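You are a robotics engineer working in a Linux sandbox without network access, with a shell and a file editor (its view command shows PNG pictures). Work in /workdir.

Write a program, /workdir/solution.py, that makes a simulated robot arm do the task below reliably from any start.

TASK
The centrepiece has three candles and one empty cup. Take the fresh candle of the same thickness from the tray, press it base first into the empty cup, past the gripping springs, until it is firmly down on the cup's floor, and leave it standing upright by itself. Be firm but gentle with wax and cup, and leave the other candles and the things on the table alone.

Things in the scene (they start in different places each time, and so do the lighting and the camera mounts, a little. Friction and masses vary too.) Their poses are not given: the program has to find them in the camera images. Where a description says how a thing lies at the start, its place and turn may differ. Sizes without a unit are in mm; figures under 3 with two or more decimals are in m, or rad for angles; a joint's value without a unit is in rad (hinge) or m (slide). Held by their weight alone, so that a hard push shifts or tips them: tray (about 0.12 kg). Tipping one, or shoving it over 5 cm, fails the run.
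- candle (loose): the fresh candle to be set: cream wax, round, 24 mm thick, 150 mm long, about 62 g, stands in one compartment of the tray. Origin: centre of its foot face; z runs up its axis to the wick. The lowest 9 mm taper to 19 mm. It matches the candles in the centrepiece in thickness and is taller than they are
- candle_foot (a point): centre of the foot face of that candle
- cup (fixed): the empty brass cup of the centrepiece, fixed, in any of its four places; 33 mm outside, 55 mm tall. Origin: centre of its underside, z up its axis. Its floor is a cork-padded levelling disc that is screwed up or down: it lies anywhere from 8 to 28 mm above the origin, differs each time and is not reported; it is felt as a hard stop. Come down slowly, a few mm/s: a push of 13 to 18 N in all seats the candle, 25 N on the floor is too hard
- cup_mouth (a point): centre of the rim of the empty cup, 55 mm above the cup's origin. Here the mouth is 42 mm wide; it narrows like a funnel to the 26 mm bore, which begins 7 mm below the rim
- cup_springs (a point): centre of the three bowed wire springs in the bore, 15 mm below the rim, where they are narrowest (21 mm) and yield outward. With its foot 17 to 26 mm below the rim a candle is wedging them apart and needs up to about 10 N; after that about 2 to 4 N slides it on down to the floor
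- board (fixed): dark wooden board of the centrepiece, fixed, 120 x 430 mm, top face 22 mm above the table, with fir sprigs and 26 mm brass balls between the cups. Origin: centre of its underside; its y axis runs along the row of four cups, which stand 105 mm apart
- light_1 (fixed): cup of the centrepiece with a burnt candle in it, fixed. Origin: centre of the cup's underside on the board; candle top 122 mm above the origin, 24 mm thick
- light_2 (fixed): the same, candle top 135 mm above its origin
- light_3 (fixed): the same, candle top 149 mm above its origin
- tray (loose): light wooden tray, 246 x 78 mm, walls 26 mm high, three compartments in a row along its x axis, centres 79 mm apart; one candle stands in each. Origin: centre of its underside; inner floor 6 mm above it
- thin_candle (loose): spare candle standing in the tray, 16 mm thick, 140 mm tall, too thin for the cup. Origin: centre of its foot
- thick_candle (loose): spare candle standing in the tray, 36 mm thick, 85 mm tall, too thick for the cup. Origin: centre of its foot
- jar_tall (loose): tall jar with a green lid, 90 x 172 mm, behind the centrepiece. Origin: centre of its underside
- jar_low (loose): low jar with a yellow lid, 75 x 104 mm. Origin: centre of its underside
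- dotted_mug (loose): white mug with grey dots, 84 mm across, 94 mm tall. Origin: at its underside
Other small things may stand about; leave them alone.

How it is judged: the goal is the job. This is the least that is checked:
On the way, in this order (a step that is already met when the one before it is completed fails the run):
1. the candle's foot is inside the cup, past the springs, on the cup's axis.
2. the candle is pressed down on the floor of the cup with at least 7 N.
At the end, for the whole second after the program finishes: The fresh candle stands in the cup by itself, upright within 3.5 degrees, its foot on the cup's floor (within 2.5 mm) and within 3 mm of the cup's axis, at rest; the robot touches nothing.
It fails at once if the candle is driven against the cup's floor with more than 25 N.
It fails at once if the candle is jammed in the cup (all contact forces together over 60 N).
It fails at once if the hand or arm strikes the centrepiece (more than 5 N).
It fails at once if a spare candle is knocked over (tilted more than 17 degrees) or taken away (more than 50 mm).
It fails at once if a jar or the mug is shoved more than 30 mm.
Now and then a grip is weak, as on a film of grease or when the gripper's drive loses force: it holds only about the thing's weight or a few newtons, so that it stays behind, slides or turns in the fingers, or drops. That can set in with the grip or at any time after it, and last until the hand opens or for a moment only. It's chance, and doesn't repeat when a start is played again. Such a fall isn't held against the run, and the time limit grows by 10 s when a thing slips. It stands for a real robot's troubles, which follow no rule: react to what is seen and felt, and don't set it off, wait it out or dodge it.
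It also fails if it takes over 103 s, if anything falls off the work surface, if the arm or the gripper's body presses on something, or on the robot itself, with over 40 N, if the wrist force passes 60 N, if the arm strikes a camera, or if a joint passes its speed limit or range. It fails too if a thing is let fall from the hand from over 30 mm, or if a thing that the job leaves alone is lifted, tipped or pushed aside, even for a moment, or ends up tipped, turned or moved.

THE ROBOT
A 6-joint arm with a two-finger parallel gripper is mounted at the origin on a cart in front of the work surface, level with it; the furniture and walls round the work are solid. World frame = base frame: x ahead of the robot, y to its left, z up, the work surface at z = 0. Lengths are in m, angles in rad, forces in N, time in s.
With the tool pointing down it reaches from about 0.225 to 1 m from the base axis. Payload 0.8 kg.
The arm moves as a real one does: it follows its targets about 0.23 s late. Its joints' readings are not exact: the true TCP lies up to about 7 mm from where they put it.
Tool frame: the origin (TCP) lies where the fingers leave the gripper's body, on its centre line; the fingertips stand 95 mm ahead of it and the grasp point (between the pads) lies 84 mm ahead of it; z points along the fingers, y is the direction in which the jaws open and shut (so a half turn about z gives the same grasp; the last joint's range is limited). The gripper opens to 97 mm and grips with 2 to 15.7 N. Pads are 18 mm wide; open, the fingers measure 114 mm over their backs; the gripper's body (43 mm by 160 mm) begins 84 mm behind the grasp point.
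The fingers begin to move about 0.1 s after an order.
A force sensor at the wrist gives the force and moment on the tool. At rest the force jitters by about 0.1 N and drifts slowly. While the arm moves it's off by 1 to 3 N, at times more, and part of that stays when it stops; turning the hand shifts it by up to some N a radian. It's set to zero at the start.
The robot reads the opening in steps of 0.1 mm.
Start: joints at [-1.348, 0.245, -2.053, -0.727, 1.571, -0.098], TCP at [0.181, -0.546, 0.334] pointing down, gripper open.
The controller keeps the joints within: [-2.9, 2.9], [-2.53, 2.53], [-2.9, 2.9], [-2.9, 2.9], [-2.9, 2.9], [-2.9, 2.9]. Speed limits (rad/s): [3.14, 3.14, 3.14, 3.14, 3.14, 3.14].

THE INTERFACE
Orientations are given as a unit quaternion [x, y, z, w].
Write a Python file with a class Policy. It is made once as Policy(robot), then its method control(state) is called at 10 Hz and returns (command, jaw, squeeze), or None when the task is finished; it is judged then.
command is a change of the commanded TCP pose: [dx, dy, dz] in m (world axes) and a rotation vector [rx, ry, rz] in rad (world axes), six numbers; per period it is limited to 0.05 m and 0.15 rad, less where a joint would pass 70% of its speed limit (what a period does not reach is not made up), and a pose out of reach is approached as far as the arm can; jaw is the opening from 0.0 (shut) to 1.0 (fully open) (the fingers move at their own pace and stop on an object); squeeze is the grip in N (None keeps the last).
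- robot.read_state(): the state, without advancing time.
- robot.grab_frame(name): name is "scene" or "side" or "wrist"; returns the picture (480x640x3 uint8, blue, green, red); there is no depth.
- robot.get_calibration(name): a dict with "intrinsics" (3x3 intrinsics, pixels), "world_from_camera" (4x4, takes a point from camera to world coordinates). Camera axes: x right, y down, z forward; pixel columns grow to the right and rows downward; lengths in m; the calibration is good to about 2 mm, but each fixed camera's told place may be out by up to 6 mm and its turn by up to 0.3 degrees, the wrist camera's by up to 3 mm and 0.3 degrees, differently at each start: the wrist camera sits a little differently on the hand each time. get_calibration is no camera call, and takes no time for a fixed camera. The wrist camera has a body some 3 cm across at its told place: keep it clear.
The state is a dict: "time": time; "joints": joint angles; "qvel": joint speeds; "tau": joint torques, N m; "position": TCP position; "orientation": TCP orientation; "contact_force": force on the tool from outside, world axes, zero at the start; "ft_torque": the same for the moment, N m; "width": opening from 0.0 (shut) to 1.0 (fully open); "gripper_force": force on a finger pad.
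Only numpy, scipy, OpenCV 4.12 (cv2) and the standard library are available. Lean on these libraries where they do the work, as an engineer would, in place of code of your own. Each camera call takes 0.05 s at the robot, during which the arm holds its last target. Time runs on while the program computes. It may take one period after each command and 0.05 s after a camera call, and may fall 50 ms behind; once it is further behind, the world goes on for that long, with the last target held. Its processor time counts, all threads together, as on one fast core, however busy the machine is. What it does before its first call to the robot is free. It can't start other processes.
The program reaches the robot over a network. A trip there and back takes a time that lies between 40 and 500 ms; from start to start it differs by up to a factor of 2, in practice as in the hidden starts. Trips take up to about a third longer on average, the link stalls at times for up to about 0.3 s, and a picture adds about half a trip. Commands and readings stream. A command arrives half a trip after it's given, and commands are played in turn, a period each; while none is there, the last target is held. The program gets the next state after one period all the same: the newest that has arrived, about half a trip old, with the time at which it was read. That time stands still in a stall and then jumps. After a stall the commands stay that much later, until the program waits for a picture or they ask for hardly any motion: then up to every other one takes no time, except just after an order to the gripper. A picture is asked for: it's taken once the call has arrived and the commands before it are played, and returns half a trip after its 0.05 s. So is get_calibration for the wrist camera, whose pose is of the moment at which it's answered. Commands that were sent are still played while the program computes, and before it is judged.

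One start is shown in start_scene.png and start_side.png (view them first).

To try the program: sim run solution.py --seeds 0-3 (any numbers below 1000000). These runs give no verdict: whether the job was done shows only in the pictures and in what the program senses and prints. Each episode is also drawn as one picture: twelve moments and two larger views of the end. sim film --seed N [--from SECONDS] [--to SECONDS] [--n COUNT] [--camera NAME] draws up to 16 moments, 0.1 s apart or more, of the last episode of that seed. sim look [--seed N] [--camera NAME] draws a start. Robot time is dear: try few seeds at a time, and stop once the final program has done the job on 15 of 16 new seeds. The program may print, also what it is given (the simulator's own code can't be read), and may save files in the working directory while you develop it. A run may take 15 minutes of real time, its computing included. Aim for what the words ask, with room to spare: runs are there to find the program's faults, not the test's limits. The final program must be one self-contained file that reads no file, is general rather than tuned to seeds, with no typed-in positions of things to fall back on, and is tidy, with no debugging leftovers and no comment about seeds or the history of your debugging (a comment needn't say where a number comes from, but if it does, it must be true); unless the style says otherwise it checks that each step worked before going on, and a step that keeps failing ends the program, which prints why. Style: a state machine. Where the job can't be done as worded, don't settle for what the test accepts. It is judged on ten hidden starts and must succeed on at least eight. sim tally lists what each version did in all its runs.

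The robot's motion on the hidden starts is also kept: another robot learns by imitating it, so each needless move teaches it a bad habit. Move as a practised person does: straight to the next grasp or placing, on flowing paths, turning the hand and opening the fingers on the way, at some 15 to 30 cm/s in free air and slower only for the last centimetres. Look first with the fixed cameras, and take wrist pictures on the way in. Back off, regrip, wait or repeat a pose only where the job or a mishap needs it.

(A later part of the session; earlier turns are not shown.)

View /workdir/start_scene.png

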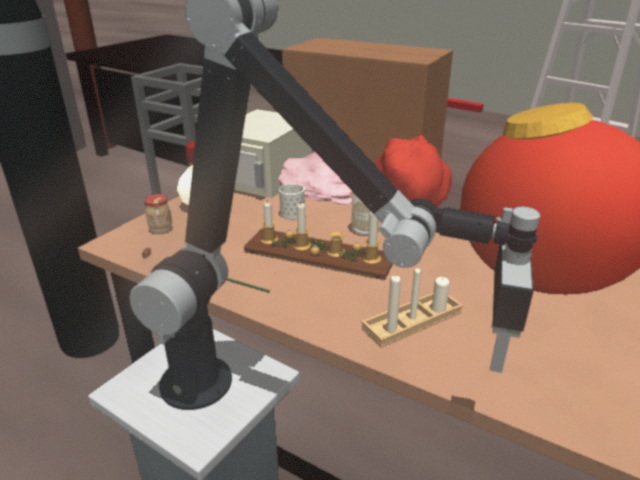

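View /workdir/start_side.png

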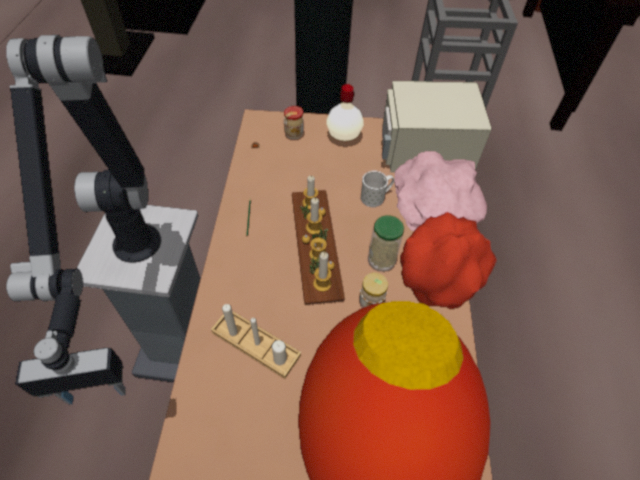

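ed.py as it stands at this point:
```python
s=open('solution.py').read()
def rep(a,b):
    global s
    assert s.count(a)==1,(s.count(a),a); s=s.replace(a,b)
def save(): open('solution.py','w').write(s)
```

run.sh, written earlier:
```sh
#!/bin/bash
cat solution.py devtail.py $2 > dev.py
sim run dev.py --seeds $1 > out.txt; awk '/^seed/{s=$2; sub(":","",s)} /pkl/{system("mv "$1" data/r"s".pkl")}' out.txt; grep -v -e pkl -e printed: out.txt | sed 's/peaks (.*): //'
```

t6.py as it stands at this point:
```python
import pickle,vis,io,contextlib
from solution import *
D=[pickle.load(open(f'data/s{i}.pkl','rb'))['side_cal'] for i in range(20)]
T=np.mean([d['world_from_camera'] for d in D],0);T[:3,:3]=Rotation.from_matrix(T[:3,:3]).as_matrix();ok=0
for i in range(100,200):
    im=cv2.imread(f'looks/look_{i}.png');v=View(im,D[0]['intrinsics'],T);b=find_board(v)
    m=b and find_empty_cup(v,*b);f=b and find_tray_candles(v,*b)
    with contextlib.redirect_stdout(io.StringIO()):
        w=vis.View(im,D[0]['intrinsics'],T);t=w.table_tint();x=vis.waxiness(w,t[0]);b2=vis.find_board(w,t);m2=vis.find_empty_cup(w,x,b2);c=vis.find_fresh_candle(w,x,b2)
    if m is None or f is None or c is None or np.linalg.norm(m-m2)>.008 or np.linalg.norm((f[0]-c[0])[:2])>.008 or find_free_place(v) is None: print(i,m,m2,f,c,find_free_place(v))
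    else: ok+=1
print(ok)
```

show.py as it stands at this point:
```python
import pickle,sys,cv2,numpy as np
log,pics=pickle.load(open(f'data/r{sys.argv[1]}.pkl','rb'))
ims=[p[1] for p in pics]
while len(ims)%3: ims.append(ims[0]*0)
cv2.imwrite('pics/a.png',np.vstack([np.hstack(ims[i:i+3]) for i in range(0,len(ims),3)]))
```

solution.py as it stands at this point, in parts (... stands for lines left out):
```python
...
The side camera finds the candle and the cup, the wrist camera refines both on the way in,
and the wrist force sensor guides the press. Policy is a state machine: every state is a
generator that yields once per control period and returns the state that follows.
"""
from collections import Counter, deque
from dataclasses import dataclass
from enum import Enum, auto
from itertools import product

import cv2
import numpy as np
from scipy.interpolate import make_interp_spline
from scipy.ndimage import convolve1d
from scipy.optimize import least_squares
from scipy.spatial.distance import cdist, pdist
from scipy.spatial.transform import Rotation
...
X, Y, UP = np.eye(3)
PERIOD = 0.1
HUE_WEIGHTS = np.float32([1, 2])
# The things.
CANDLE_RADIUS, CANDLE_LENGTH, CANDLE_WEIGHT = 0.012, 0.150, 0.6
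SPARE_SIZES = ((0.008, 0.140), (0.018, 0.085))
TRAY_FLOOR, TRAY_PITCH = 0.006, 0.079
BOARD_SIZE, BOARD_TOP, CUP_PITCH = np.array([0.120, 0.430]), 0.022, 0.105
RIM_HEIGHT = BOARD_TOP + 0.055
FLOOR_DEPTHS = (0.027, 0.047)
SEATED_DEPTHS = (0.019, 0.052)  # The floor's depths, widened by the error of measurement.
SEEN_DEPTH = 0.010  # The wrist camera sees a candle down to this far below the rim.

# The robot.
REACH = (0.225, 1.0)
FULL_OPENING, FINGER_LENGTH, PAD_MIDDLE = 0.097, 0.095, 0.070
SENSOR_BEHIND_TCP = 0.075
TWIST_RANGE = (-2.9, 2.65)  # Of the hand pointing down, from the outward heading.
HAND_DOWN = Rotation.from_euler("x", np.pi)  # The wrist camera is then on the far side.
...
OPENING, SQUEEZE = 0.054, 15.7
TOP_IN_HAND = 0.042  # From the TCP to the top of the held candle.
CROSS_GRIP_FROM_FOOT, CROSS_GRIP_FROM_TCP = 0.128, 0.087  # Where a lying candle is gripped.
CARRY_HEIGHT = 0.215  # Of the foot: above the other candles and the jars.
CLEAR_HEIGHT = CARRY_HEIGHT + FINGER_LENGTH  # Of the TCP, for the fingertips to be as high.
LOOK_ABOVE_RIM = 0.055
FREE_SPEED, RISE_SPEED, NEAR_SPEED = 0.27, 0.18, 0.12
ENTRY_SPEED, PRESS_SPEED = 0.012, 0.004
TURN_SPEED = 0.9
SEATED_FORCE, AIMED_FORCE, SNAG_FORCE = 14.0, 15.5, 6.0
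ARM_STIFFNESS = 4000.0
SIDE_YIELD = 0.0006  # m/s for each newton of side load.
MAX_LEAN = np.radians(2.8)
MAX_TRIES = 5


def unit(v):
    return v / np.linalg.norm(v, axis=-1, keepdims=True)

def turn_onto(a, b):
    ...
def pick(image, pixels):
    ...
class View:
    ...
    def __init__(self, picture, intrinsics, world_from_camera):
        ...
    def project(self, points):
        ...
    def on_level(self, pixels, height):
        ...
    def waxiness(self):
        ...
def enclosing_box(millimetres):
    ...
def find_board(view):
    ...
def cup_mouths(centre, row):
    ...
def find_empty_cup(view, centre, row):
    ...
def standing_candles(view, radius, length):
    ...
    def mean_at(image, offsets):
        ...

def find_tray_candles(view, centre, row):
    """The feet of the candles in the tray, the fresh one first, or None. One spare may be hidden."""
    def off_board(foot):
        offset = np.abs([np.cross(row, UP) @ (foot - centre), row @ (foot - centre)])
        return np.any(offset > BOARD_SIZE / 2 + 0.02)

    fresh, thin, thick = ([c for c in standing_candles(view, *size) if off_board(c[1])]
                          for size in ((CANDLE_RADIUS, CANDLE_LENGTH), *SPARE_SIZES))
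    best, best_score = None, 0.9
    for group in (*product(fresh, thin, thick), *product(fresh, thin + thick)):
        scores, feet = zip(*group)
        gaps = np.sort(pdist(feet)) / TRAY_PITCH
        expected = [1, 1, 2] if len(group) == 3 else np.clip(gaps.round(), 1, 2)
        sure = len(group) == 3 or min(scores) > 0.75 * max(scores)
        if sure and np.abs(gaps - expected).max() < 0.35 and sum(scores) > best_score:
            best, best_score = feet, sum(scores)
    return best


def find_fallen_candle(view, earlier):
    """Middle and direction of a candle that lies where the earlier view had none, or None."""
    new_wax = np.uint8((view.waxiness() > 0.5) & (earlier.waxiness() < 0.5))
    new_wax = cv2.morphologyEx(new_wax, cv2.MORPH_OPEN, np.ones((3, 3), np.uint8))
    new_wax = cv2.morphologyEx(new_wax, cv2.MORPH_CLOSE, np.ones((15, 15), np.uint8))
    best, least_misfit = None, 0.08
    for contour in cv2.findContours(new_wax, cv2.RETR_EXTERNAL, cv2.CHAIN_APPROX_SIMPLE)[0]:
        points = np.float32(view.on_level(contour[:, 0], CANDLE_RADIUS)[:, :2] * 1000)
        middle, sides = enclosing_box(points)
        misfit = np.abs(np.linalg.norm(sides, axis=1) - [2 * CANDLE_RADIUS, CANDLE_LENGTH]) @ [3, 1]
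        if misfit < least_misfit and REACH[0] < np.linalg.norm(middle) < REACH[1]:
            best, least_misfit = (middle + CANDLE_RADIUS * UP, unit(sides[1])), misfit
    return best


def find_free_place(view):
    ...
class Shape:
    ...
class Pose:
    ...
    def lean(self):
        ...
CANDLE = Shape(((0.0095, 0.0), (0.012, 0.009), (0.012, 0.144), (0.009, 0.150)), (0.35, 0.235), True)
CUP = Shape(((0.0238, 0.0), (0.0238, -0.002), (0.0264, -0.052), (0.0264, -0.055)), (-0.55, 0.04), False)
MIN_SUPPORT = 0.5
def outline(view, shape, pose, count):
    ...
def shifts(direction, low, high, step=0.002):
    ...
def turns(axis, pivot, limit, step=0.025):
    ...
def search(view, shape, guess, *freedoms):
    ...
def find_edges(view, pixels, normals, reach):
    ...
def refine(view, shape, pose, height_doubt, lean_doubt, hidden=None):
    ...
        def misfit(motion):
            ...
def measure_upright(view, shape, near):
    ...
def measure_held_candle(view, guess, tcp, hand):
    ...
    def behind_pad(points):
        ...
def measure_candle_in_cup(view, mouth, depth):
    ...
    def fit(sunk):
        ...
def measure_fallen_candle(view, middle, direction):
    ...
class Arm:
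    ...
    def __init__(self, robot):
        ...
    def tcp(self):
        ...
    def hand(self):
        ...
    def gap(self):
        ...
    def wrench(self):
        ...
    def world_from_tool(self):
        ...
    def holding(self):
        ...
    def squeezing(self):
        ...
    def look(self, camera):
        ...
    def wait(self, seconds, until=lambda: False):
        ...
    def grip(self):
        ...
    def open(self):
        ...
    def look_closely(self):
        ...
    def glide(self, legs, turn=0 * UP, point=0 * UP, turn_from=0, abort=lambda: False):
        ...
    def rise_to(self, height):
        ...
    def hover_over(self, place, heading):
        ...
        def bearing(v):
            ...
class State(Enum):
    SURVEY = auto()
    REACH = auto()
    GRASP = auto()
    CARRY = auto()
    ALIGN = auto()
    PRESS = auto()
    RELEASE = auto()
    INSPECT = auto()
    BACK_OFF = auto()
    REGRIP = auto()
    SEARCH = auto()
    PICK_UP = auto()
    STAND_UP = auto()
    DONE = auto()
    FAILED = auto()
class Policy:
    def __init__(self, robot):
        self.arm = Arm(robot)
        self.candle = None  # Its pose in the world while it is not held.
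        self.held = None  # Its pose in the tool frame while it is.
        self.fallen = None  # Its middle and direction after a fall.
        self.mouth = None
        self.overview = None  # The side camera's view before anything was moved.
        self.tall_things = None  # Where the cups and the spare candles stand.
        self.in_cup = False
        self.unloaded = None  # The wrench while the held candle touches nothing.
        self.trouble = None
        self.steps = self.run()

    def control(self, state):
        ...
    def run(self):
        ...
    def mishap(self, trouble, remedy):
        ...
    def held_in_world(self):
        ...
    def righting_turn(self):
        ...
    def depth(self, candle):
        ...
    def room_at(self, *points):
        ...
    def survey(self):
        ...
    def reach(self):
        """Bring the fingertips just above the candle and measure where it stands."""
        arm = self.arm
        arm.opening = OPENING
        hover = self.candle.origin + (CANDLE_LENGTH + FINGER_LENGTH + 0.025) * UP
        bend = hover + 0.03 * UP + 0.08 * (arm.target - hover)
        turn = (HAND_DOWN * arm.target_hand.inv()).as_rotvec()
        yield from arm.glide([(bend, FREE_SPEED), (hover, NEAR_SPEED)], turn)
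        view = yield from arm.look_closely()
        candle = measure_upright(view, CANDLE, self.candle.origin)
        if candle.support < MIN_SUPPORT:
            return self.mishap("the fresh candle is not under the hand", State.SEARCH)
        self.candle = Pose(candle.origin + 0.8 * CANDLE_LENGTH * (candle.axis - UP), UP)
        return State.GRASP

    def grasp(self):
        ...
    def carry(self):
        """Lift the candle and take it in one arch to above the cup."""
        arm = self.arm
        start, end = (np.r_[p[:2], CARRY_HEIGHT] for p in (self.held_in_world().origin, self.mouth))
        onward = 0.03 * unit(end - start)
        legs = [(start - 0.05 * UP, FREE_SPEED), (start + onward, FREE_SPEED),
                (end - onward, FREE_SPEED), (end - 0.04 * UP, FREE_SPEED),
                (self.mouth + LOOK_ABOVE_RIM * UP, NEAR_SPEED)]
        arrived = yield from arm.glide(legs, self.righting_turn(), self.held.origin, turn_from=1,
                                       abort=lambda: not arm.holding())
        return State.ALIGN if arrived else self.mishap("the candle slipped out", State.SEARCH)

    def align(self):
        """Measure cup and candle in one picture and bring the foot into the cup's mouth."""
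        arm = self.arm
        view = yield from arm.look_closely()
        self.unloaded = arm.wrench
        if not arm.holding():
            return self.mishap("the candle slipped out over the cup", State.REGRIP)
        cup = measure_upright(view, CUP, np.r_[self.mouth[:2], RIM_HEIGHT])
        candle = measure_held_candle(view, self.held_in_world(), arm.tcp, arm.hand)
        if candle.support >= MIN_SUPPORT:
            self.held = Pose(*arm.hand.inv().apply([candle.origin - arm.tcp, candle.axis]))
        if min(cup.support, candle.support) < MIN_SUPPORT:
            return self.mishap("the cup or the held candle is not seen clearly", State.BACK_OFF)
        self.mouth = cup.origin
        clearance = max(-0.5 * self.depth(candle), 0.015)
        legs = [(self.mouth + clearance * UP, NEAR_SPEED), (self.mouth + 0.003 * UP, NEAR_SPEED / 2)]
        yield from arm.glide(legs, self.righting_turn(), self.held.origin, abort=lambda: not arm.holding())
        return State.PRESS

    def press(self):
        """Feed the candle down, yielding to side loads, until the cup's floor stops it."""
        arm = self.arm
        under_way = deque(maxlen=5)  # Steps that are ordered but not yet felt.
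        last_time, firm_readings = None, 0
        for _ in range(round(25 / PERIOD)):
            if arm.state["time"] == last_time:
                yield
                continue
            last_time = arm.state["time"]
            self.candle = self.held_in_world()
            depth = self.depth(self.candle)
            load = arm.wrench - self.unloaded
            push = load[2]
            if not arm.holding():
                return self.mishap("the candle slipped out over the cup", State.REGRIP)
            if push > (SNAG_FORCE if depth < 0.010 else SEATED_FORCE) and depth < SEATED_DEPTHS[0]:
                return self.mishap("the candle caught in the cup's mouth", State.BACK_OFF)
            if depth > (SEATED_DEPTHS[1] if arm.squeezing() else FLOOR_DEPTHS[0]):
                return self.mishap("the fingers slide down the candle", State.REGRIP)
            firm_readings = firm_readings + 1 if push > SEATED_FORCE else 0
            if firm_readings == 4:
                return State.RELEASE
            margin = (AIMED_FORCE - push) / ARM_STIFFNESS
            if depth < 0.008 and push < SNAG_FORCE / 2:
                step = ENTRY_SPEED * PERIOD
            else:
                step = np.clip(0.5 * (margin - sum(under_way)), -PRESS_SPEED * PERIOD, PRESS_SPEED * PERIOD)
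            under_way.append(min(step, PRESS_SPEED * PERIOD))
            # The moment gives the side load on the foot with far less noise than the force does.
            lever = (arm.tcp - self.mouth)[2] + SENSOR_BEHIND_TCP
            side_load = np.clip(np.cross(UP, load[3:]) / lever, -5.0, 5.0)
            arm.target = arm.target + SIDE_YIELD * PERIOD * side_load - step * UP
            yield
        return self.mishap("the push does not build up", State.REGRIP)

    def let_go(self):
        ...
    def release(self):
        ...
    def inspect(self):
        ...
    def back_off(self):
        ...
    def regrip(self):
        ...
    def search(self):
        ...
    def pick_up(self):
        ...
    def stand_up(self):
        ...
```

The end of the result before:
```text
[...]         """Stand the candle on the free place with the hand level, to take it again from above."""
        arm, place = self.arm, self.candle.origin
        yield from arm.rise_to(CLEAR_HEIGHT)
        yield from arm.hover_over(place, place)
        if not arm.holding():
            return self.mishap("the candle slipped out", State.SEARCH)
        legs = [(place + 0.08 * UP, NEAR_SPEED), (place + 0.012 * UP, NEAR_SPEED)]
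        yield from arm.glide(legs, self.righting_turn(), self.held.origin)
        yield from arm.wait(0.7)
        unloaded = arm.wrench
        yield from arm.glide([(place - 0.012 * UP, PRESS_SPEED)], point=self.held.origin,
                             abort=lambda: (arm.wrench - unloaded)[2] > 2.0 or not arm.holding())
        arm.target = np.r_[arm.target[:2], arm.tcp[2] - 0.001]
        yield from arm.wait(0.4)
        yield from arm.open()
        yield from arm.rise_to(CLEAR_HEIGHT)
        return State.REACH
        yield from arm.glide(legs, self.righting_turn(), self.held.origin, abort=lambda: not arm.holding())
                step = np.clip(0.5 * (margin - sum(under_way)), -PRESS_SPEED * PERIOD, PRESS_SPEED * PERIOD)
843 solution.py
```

```bash
cd /workdir; cat > e6.py <<'E'
import ed
from ed import rep
rep("""    fresh, thin, thick = ([c for c in standing_candles(view, *size) if off_board(c[1])]
                          for size in ((CANDLE_RADIUS, CANDLE_LENGTH), *SPARE_SIZES))
""","""    def outdone(score, top):
        \"\"\"Whether a candle of another size suits that spot of the picture clearly better.\"\"\"
        return any(s > score + 0.1 and np.linalg.norm(t - top) < 15 for s, _, t in chain(*sightings))

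    sightings = [[(score, foot, view.project(foot + length * UP))
                  for score, foot in standing_candles(view, radius, length) if off_board(foot)]
                 for radius, length in ((CANDLE_RADIUS, CANDLE_LENGTH), *SPARE_SIZES)]
    fresh, thin, thick = ([(score, foot) for score, foot, top in size if not outdone(score, top)]
                          for size in sightings)
""")
rep("""        sure = len(group) == 3 or min(scores) > 0.75 * max(scores)
        if sure and np.abs""","        if np.abs")
rep("import product","import chain, product")
rep("(0.019, 0.052)","(0.018, 0.052)")
rep("np.radians(2.8)","np.radians(2.5)")
rep("-PRESS_SPEED * PERIOD, PRESS_SPEED * PERIOD)","0.0, PRESS_SPEED * PERIOD)")
rep("self.held.origin, abort=lambda: not arm.holding())\n        return State.PRESS","self.held.origin,\n                             abort=lambda: not arm.holding())\n        return State.PRESS")
rep("        self.candle = Pose(candle.origin + 0.8","        # It stands upright; what counts is where its axis passes the height of the pads.\n        self.candle = Pose(candle.origin + 0.8")
rep("# Its pose in the world while it is not held.","# Its last known pose in the world.")
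rep("in the tool frame while it is.","in the tool frame while it is held.")
ed.save()
E
python3 e6.py; python3 t6.py
cat > f_snag.py <<'E'
_m=measure_upright;_c=[0]
def measure_upright(v,sh,n):
    p=_m(v,sh,n)
    if sh is CUP and not _c[0]: _c[0]=1;return Pose(p.origin+0.013*Y,p.axis,p.support)
    return p
E
./run.sh 153 f_snag.py
```

```text
153 [0.54543739 0.02225726 0.077     ] [0.54543739 0.0222573  0.077     ] (array([ 0.51299642, -0.27956168,  0.006     ]), array([ 0.5942663 , -0.25556902,  0.006     ])) None [ 0.37809401 -0.52872008 -0.        ]
196 [0.51619664 0.12615624 0.077     ] [0.51608302 0.12618689 0.077     ] (array([ 0.71998205, -0.07925481,  0.006     ]), array([ 0.65015018, -0.23619346,  0.006     ])) [[ 0.64771898 -0.24446806  0.156     ]
 [ 0.49969929 -0.18455482  0.146     ]
 [ 0.5801418  -0.21115007  0.091     ]] [ 0.37809401 -0.52872008 -0.        ]
197 [0.6025675 0.1682418 0.077    ] [0.60237075 0.16881435 0.077     ] (array([ 0.51318571, -0.24378999,  0.006     ]), array([ 0.60626349, -0.22074505,  0.006     ])) None [ 0.3511965  -0.54695614 -0.        ]
97
seed 153: ran (23.85 s, 0.05 s of it while the program computed)
  {'wrist_N': 15.03, 'joint_speed': 0.21}
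      measure_upright ('[ 519.2 -271.8    9. ]', '[-0.4  0.2]', '1.00') cpu 0.016
      measure_upright ('[553.1  28.9  77.8]', '[-0. -0.]', '0.74') cpu 0.012
      measure_held_candle ('[554.   23.3 132.3]', '[-0.5 -0.3]', '0.95') cpu 0.012
    9.7 s: the candle caught in the cup's mouth; next: BACK_OFF.
      measure_upright ('[553.   28.7  79.3]', '[-0. -0.]', '0.77') cpu 0.016
      measure_held_candle ('[553.9  40.5 152.3]', '[-0.2  0.6]', '0.92') cpu 0.012
      felt depth 29.5 load [-1.9 -1.  14.7 -0.2  0.5 -0. ] xy off [3.2 0.6]
      measure_candle_in_cup ('[553.4  28.9  52.1]', '[-0.2  0.5]', '0.95') cpu 0.040
    The candle stands about 27 mm deep in the cup, 0.5 degrees from upright.
    survey@0.1 reach@0.3 grasp@3.0 carry@4.7 align@7.4 press@8.9 back_off@9.7 align@10.8 press@12.5 release@20.4 inspect@21.6
      max Fz 14.7 min grip 15.7
seed 153 drawn, picture: /workdir/pics/film_47_153.png
1 run
```

```bash
cd /workdir; cat > e7.py <<'E'
import ed
from ed import rep
i=ed.s.index("    def outdone(");j=ed.s.index("def find_fallen_candle")
ed.s=ed.s[:i]+'''    fresh, thin, thick = ([c for c in standing_candles(view, *size) if off_board(c[1])]
                          for size in ((CANDLE_RADIUS, CANDLE_LENGTH), *SPARE_SIZES))
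    best, best_merit = None, 0.5
    for group in (*product(fresh, thin, thick), *product(fresh, thin + thick)):
        scores, feet = zip(*group)
        gaps = np.sort(pdist(feet)) / TRAY_PITCH
        expected = [1, 1, 2] if len(group) == 3 else np.clip(gaps.round(), 1, 2)
        merit = np.square(scores).sum()  # Two clear sightings outweigh three doubtful ones.
        sure = len(group) == 3 or min(scores) > 0.75 * max(scores)
        if sure and np.abs(gaps - expected).max() < 0.35 and merit > best_merit:
            best, best_merit = feet, merit
    return best


'''+ed.s[j:]
rep("import chain, product","import product")
ed.save()
E
python3 e7.py; python3 t6.py
cat > t7.py <<'E'
import pickle,glob
from solution import *
D=[pickle.load(open(f'data/s{i}.pkl','rb')) for i in range(20)]
T=np.mean([d['side_cal']['world_from_camera'] for d in D],0);T[:3,:3]=Rotation.from_matrix(T[:3,:3]).as_matrix()
cases=[(i,d['side'],d['side_cal']) for i,d in enumerate(D)]+[(i,cv2.imread(f'looks/look_{i}.png'),dict(intrinsics=D[0]['side_cal']['intrinsics'],world_from_camera=T)) for i in range(100,200)]
for i,im,c in cases:
    v=View(im,**c);b=find_board(v);f=find_tray_candles(v,*b)
    m=(v.hue[...,0]<-.7);m[:285]=0;m[:,:290]=0
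    for k in(8,16):
        j=np.where(np.roll(m,-k,1)[...,None],np.roll(im,-k,1),im);g=find_tray_candles(View(j,**c),*b)
        if g is None or np.linalg.norm(g[0]-f[0])>.025:
            px=np.int32(v.project(f[0]+np.outer(np.linspace(0,.15,10),UP)));print(i,k,'none' if g is None else 'wrong','fresh hidden',np.roll(m,-k,1)[px[:,1],px[:,0]].mean())
E
python3 t7.py
```

```text
153 [0.54543739 0.02225726 0.077     ] [0.54543739 0.0222573  0.077     ] (array([ 0.51299642, -0.27956168,  0.006     ]), array([ 0.5942663 , -0.25556902,  0.006     ])) None [ 0.37809401 -0.52872008 -0.        ]
197 [0.6025675 0.1682418 0.077    ] [0.60237075 0.16881435 0.077     ] (array([ 0.51318571, -0.24378999,  0.006     ]), array([ 0.60626349, -0.22074505,  0.006     ])) None [ 0.3511965  -0.54695614 -0.        ]
98
197 16 none fresh hidden 0.0
```

```bash
cd /workdir; md5sum solution.py; sim run solution.py --seeds 5000-5007 | grep -v printed: | sed 's/peaks (.*): //' | tee f1.txt
```

```text
93ca3bd62a2f35c29493dca564f11366  solution.py
seed 5000: ran (21.42 s)
  {'wrist_N': 15.29, 'joint_speed': 0.23}
    The candle stands about 37 mm deep in the cup, 0.4 degrees from upright.
seed 5001: ran (24.36 s)
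  {'wrist_N': 15.31, 'joint_speed': 0.25}
    The candle stands about 48 mm deep in the cup, 0.3 degrees from upright.
seed 5002: ran (24.04 s)
  {'wrist_N': 14.96, 'joint_speed': 0.22}
    The candle stands about 37 mm deep in the cup, 0.8 degrees from upright.
seed 5003: ran (22.76 s)
  {'wrist_N': 15.1, 'joint_speed': 0.21}
    The candle stands about 39 mm deep in the cup, 0.1 degrees from upright.
seed 5004: ran (23.66 s)
  {'wrist_N': 14.76, 'joint_speed': 0.23}
    The candle stands about 42 mm deep in the cup, 0.6 degrees from upright.
seed 5005: ran (20.42 s)
  {'wrist_N': 15.1, 'joint_speed': 0.29}
    The candle stands about 30 mm deep in the cup, 0.9 degrees from upright.
seed 5006: ran (25.14 s)
  {'wrist_N': 15.19, 'joint_speed': 0.26}
    The candle stands about 39 mm deep in the cup, 0.7 degrees from upright.
seed 5007: ran (23.06 s, 0.05 s of it while the program computed)
  {'wrist_N': 14.7, 'joint_speed': 0.24}
    The candle stands about 39 mm deep in the cup, 0.8 degrees from upright.
seed 5000 drawn, picture: /workdir/pics/film_55_5000.png
seed 5001 drawn, picture: /workdir/pics/film_55_5001.png
seed 5002 drawn, picture: /workdir/pics/film_55_5002.png
seed 5003 drawn, picture: /workdir/pics/film_55_5003.png
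seed 5004 drawn, picture: /workdir/pics/film_55_5004.png
seed 5005 drawn, picture: /workdir/pics/film_55_5005.png
seed 5006 drawn, picture: /workdir/pics/film_55_5006.png
seed 5007 drawn, picture: /workdir/pics/film_55_5007.png
8 run
```

```bash
cd /workdir; sim run solution.py --seeds 5008-5015 | grep -v printed: | sed 's/peaks (.*): //' | tee f2.txt | grep -v drawn; python3 - <<'E'
import re,cv2,numpy as np
F=re.findall(r'/workdir\S+png',open('f1.txt').read()+open('f2.txt').read())
I=[cv2.imread(f) for f in F]
T=[np.hstack([cv2.resize(i[60:190,90:240],(260,225)),cv2.resize(i[510:640,990:1140],(260,225)),cv2.resize(i[675:,:600],(300,225))]) for i in I]
cv2.imwrite('pics/a.png',np.vstack([np.hstack(T[k:k+2]) for k in range(0,16,2)]))
E
sim tally | tail -30; grep -n -i -E 'seed|debug|pickle|open\(' solution.py; md5sum solution.py
```

View /workdir/pics/a.png

```text
seed 5008: ran (26.23 s)
  {'wrist_N': 15.79, 'joint_speed': 0.22}
    The candle stands about 43 mm deep in the cup, 0.7 degrees from upright.
seed 5009: ran (25.71 s)
  {'wrist_N': 15.42, 'joint_speed': 0.28}
    5.9 s: the candle slipped out; next: SEARCH.
    The candle stands about 34 mm deep in the cup, 0.6 degrees from upright.
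seed 5010: ran (21.65 s)
  {'wrist_N': 15.12, 'joint_speed': 0.19}
    The candle stands about 30 mm deep in the cup, 0.5 degrees from upright.
seed 5011: ran (21.02 s)
  {'wrist_N': 14.88, 'joint_speed': 0.19}
    The candle stands about 29 mm deep in the cup, 0.2 degrees from upright.
seed 5012: ran (24.31 s)
  {'wrist_N': 15.35, 'joint_speed': 0.27}
    The candle stands about 40 mm deep in the cup, 0.1 degrees from upright.
seed 5013: ran (20.64 s)
  {'wrist_N': 14.78, 'joint_speed': 0.23}
    The candle stands about 30 mm deep in the cup, 0.7 degrees from upright.
seed 5014: stopped at 4.63 s: the arm or the gripper's body pressed on something with over 40 N (gripper body/arm wrist3 on lantern_12_c2) (4.63 s)
  {'wrist_N': 41.61, 'joint_speed': 0.16}
seed 5015: ran (21.79 s)
  {'wrist_N': 15.31, 'joint_speed': 0.25}
    The candle stands about 34 mm deep in the cup, 0.3 degrees from upright.
8 run
versions 1-3: 22 runs
version 4, dev.py: 4 runs, on seeds 0-3; peak wrist force 18 N, highest fall 0 mm, largest shift of a thing to be left alone 0 mm
version 5, dev.py: 8 runs, on seeds 4-11; peak wrist force 18 N, highest fall 0 mm, largest shift of a thing to be left alone 0 mm
version 6, dev.py: 1 runs, on seeds 12; peak wrist force 17 N, highest fall 0 mm, largest shift of a thing to be left alone 0 mm
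version 7, dev.py: 1 runs, on seeds 13; peak wrist force 18 N, highest fall 0 mm, largest shift of a thing to be left alone 0 mm
version 8, dev.py: 2 runs, on seeds 17-18; peak wrist force 17 N, highest fall 111 mm, largest shift of a thing to be left alone 0 mm
version 9, dev.py: 1 runs, on seeds 14; peak wrist force 19 N, highest fall 0 mm, largest shift of a thing to be left alone 0 mm
version 10, dev.py: 1 runs, on seeds 15; peak wrist force 20 N, highest fall 0 mm, largest shift of a thing to be left alone 0 mm
version 11, dev.py: 2 runs, on seeds 16,120; peak wrist force 19 N, highest fall 730 mm, largest shift of a thing to be left alone 0 mm
version 12, dev.py: 1 runs, on seeds 15; peak wrist force 14 N, highest fall 0 mm, largest shift of a thing to be left alone 0 mm
version 13, dev.py: 3 runs, on seeds 6,196-197; peak wrist force 16 N, highest fall 0 mm, largest shift of a thing to be left alone 0 mm
version 14, dev.py: 1 runs, on seeds 153; peak wrist force 15 N, highest fall 0 mm, largest shift of a thing to be left alone 0 mm
version 15, solution.py as it stands: 16 runs, on seeds 5000-5015; peak wrist force 42 N, highest fall 0 mm, largest shift of a thing to be left alone 0 mm
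485:    def open(self):
653:            yield from arm.open()
736:        if not (yield from arm.open()):
782:        yield from arm.open()
844:        yield from arm.open()
93ca3bd62a2f35c29493dca564f11366  solution.py
```

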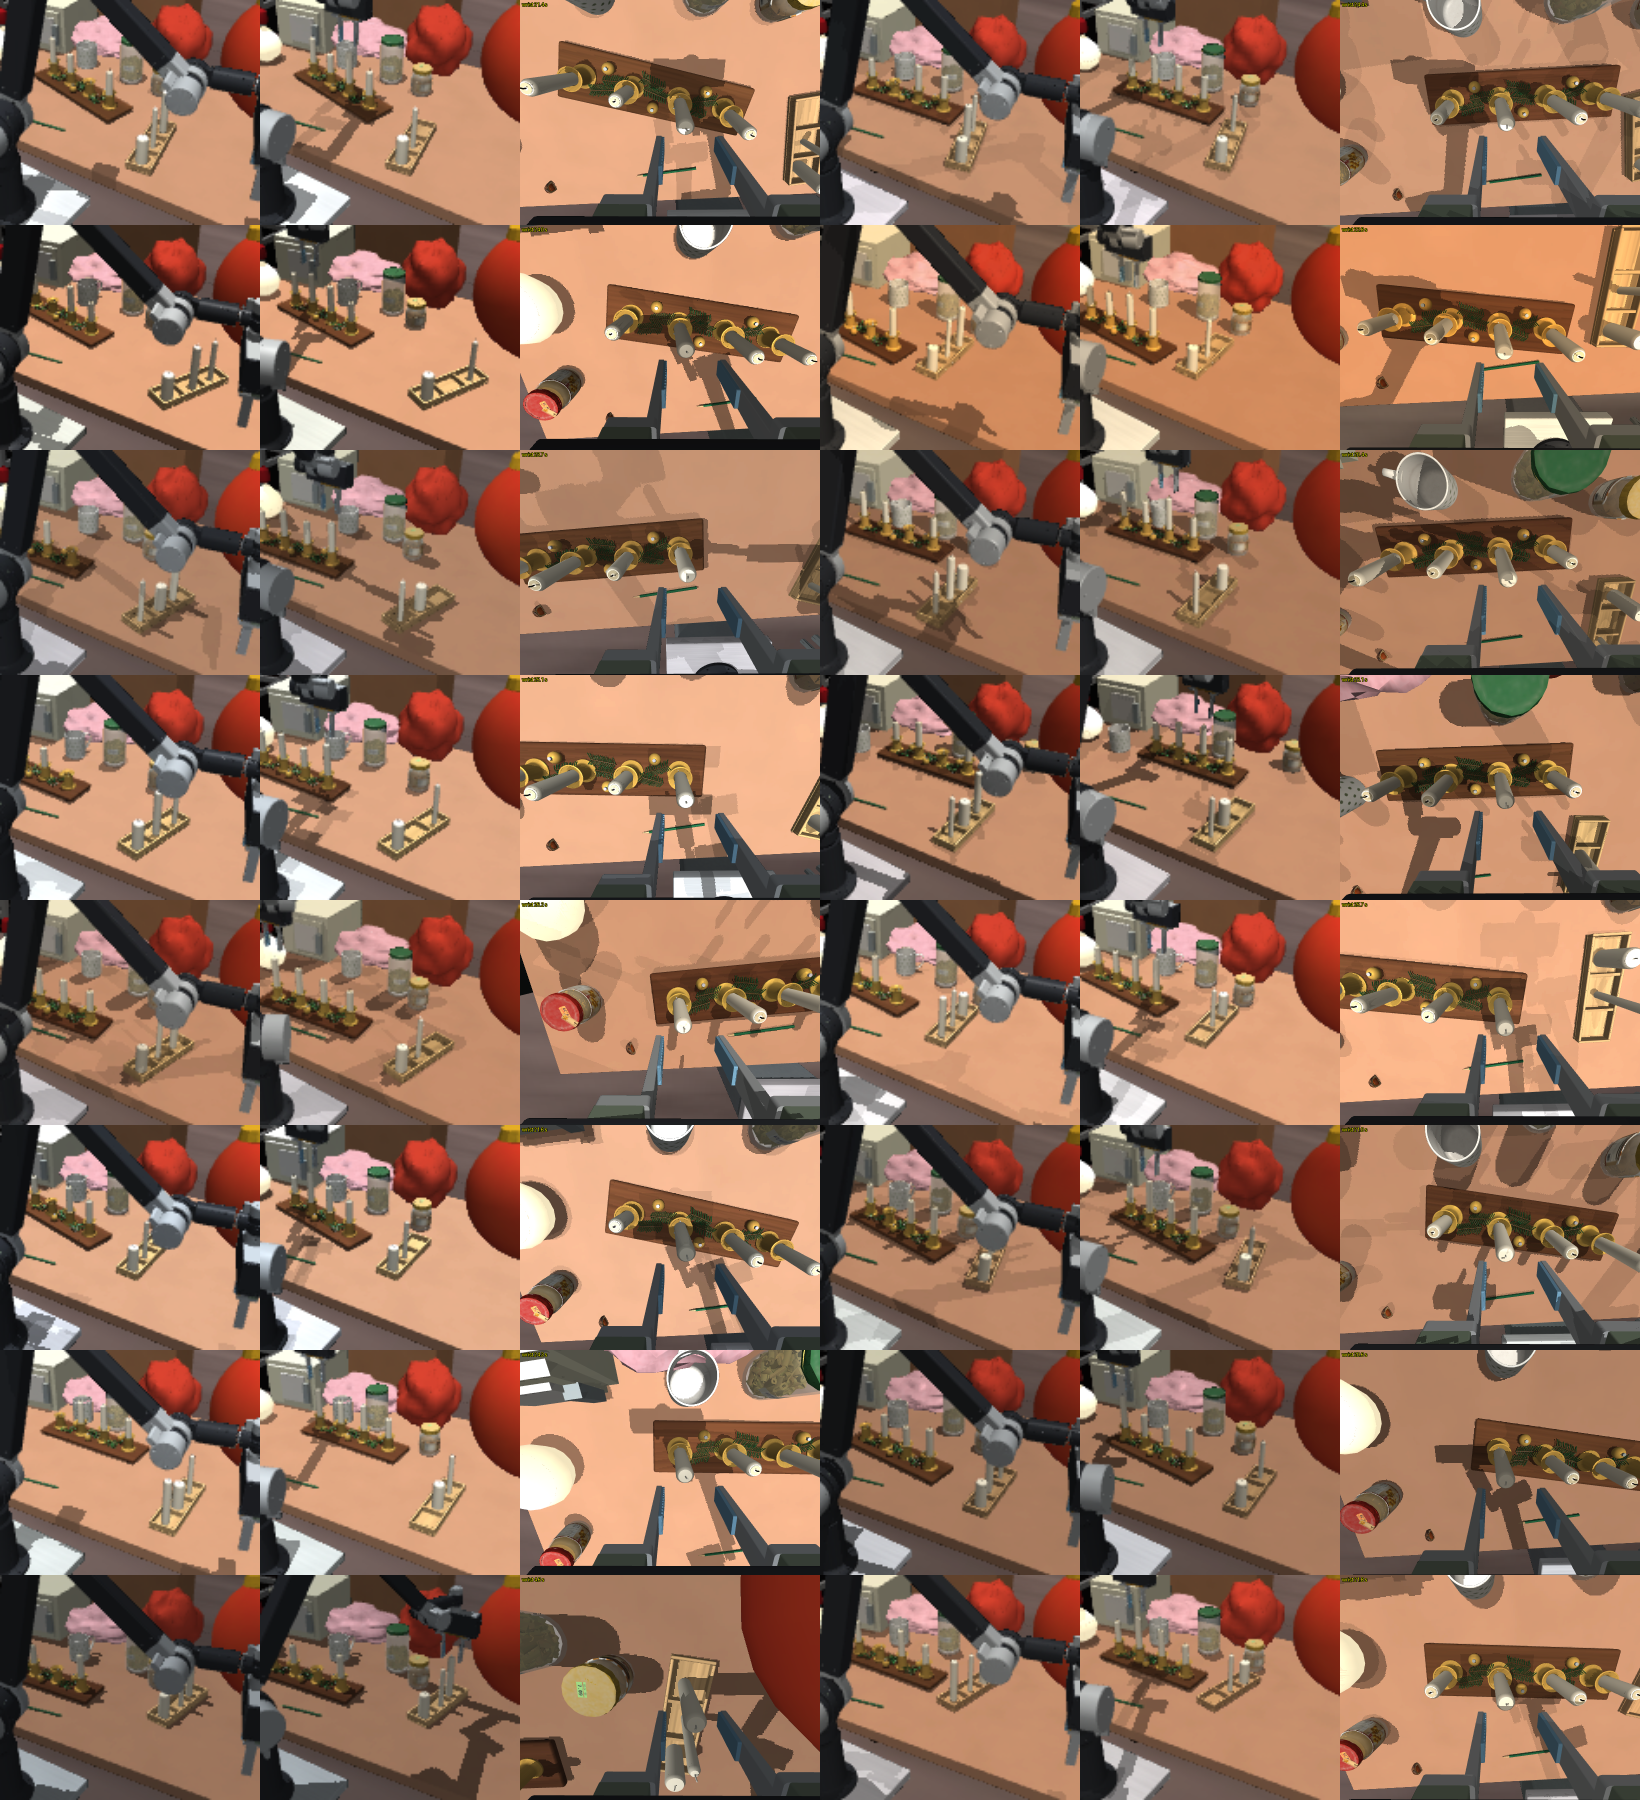

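```bash
cd /workdir; sim film --seed 5014 --from 2.5 --to 4.6 --n 4 --camera side > o2.txt; cp $(grep -o '/workdir.*png' o2.txt) pics/b.png; sim look --seed 5014 --camera side > o2.txt; cp $(grep -o '/workdir.*png' o2.txt) looks/look_5014.png
python3 - <<'E'
import pickle
from solution import *
D=[pickle.load(open(f'data/s{i}.pkl','rb'))['side_cal'] for i in range(20)]
T=np.mean([d['world_from_camera'] for d in D],0);T[:3,:3]=Rotation.from_matrix(T[:3,:3]).as_matrix();R=[]
for i in [*range(100,200),5014]:
    v=View(cv2.imread(f'looks/look_{i}.png'),D[0]['intrinsics'],T);f=find_tray_candles(v,*find_board(v))[0]
    R.append((round(float(np.linalg.norm(f[:2]-[0,.08]-[.784,-.5])),3),i,f[:2].round(3)))
for r in sorted(R,key=lambda r:r[0])[:10]: print(r)
E
```

View /workdir/pics/b.png

```text
(0.221, 196, array([ 0.65 , -0.244]))
(0.238, 119, array([ 0.594, -0.277]))
(0.238, 120, array([ 0.569, -0.319]))
(0.241, 123, array([ 0.578, -0.295]))
(0.245, 190, array([ 0.588, -0.272]))
(0.246, 192, array([ 0.555, -0.328]))
(0.261, 172, array([ 0.539, -0.33 ]))
(0.266, 5014, array([ 0.649, -0.19 ]))
(0.273, 132, array([ 0.532, -0.315]))
(0.283, 113, array([ 0.517, -0.327]))
```

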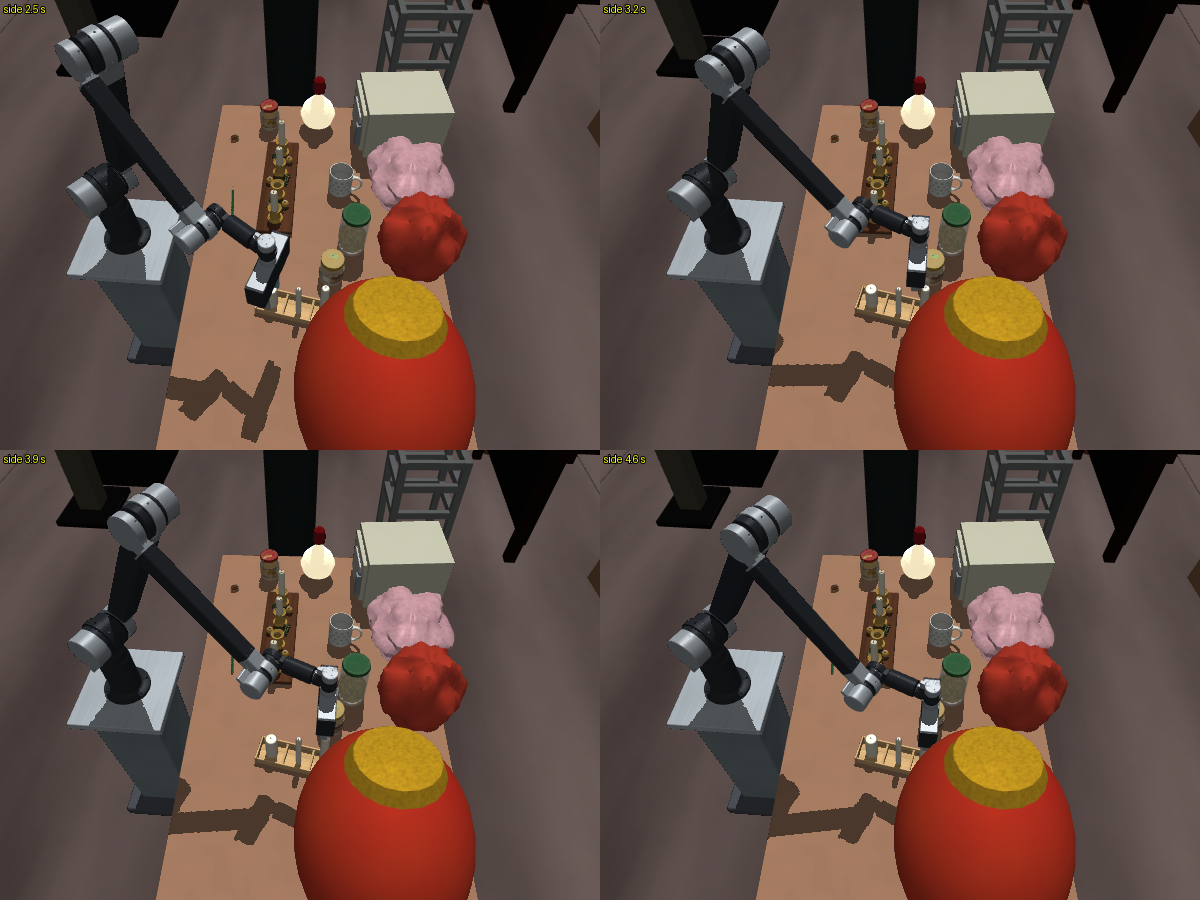

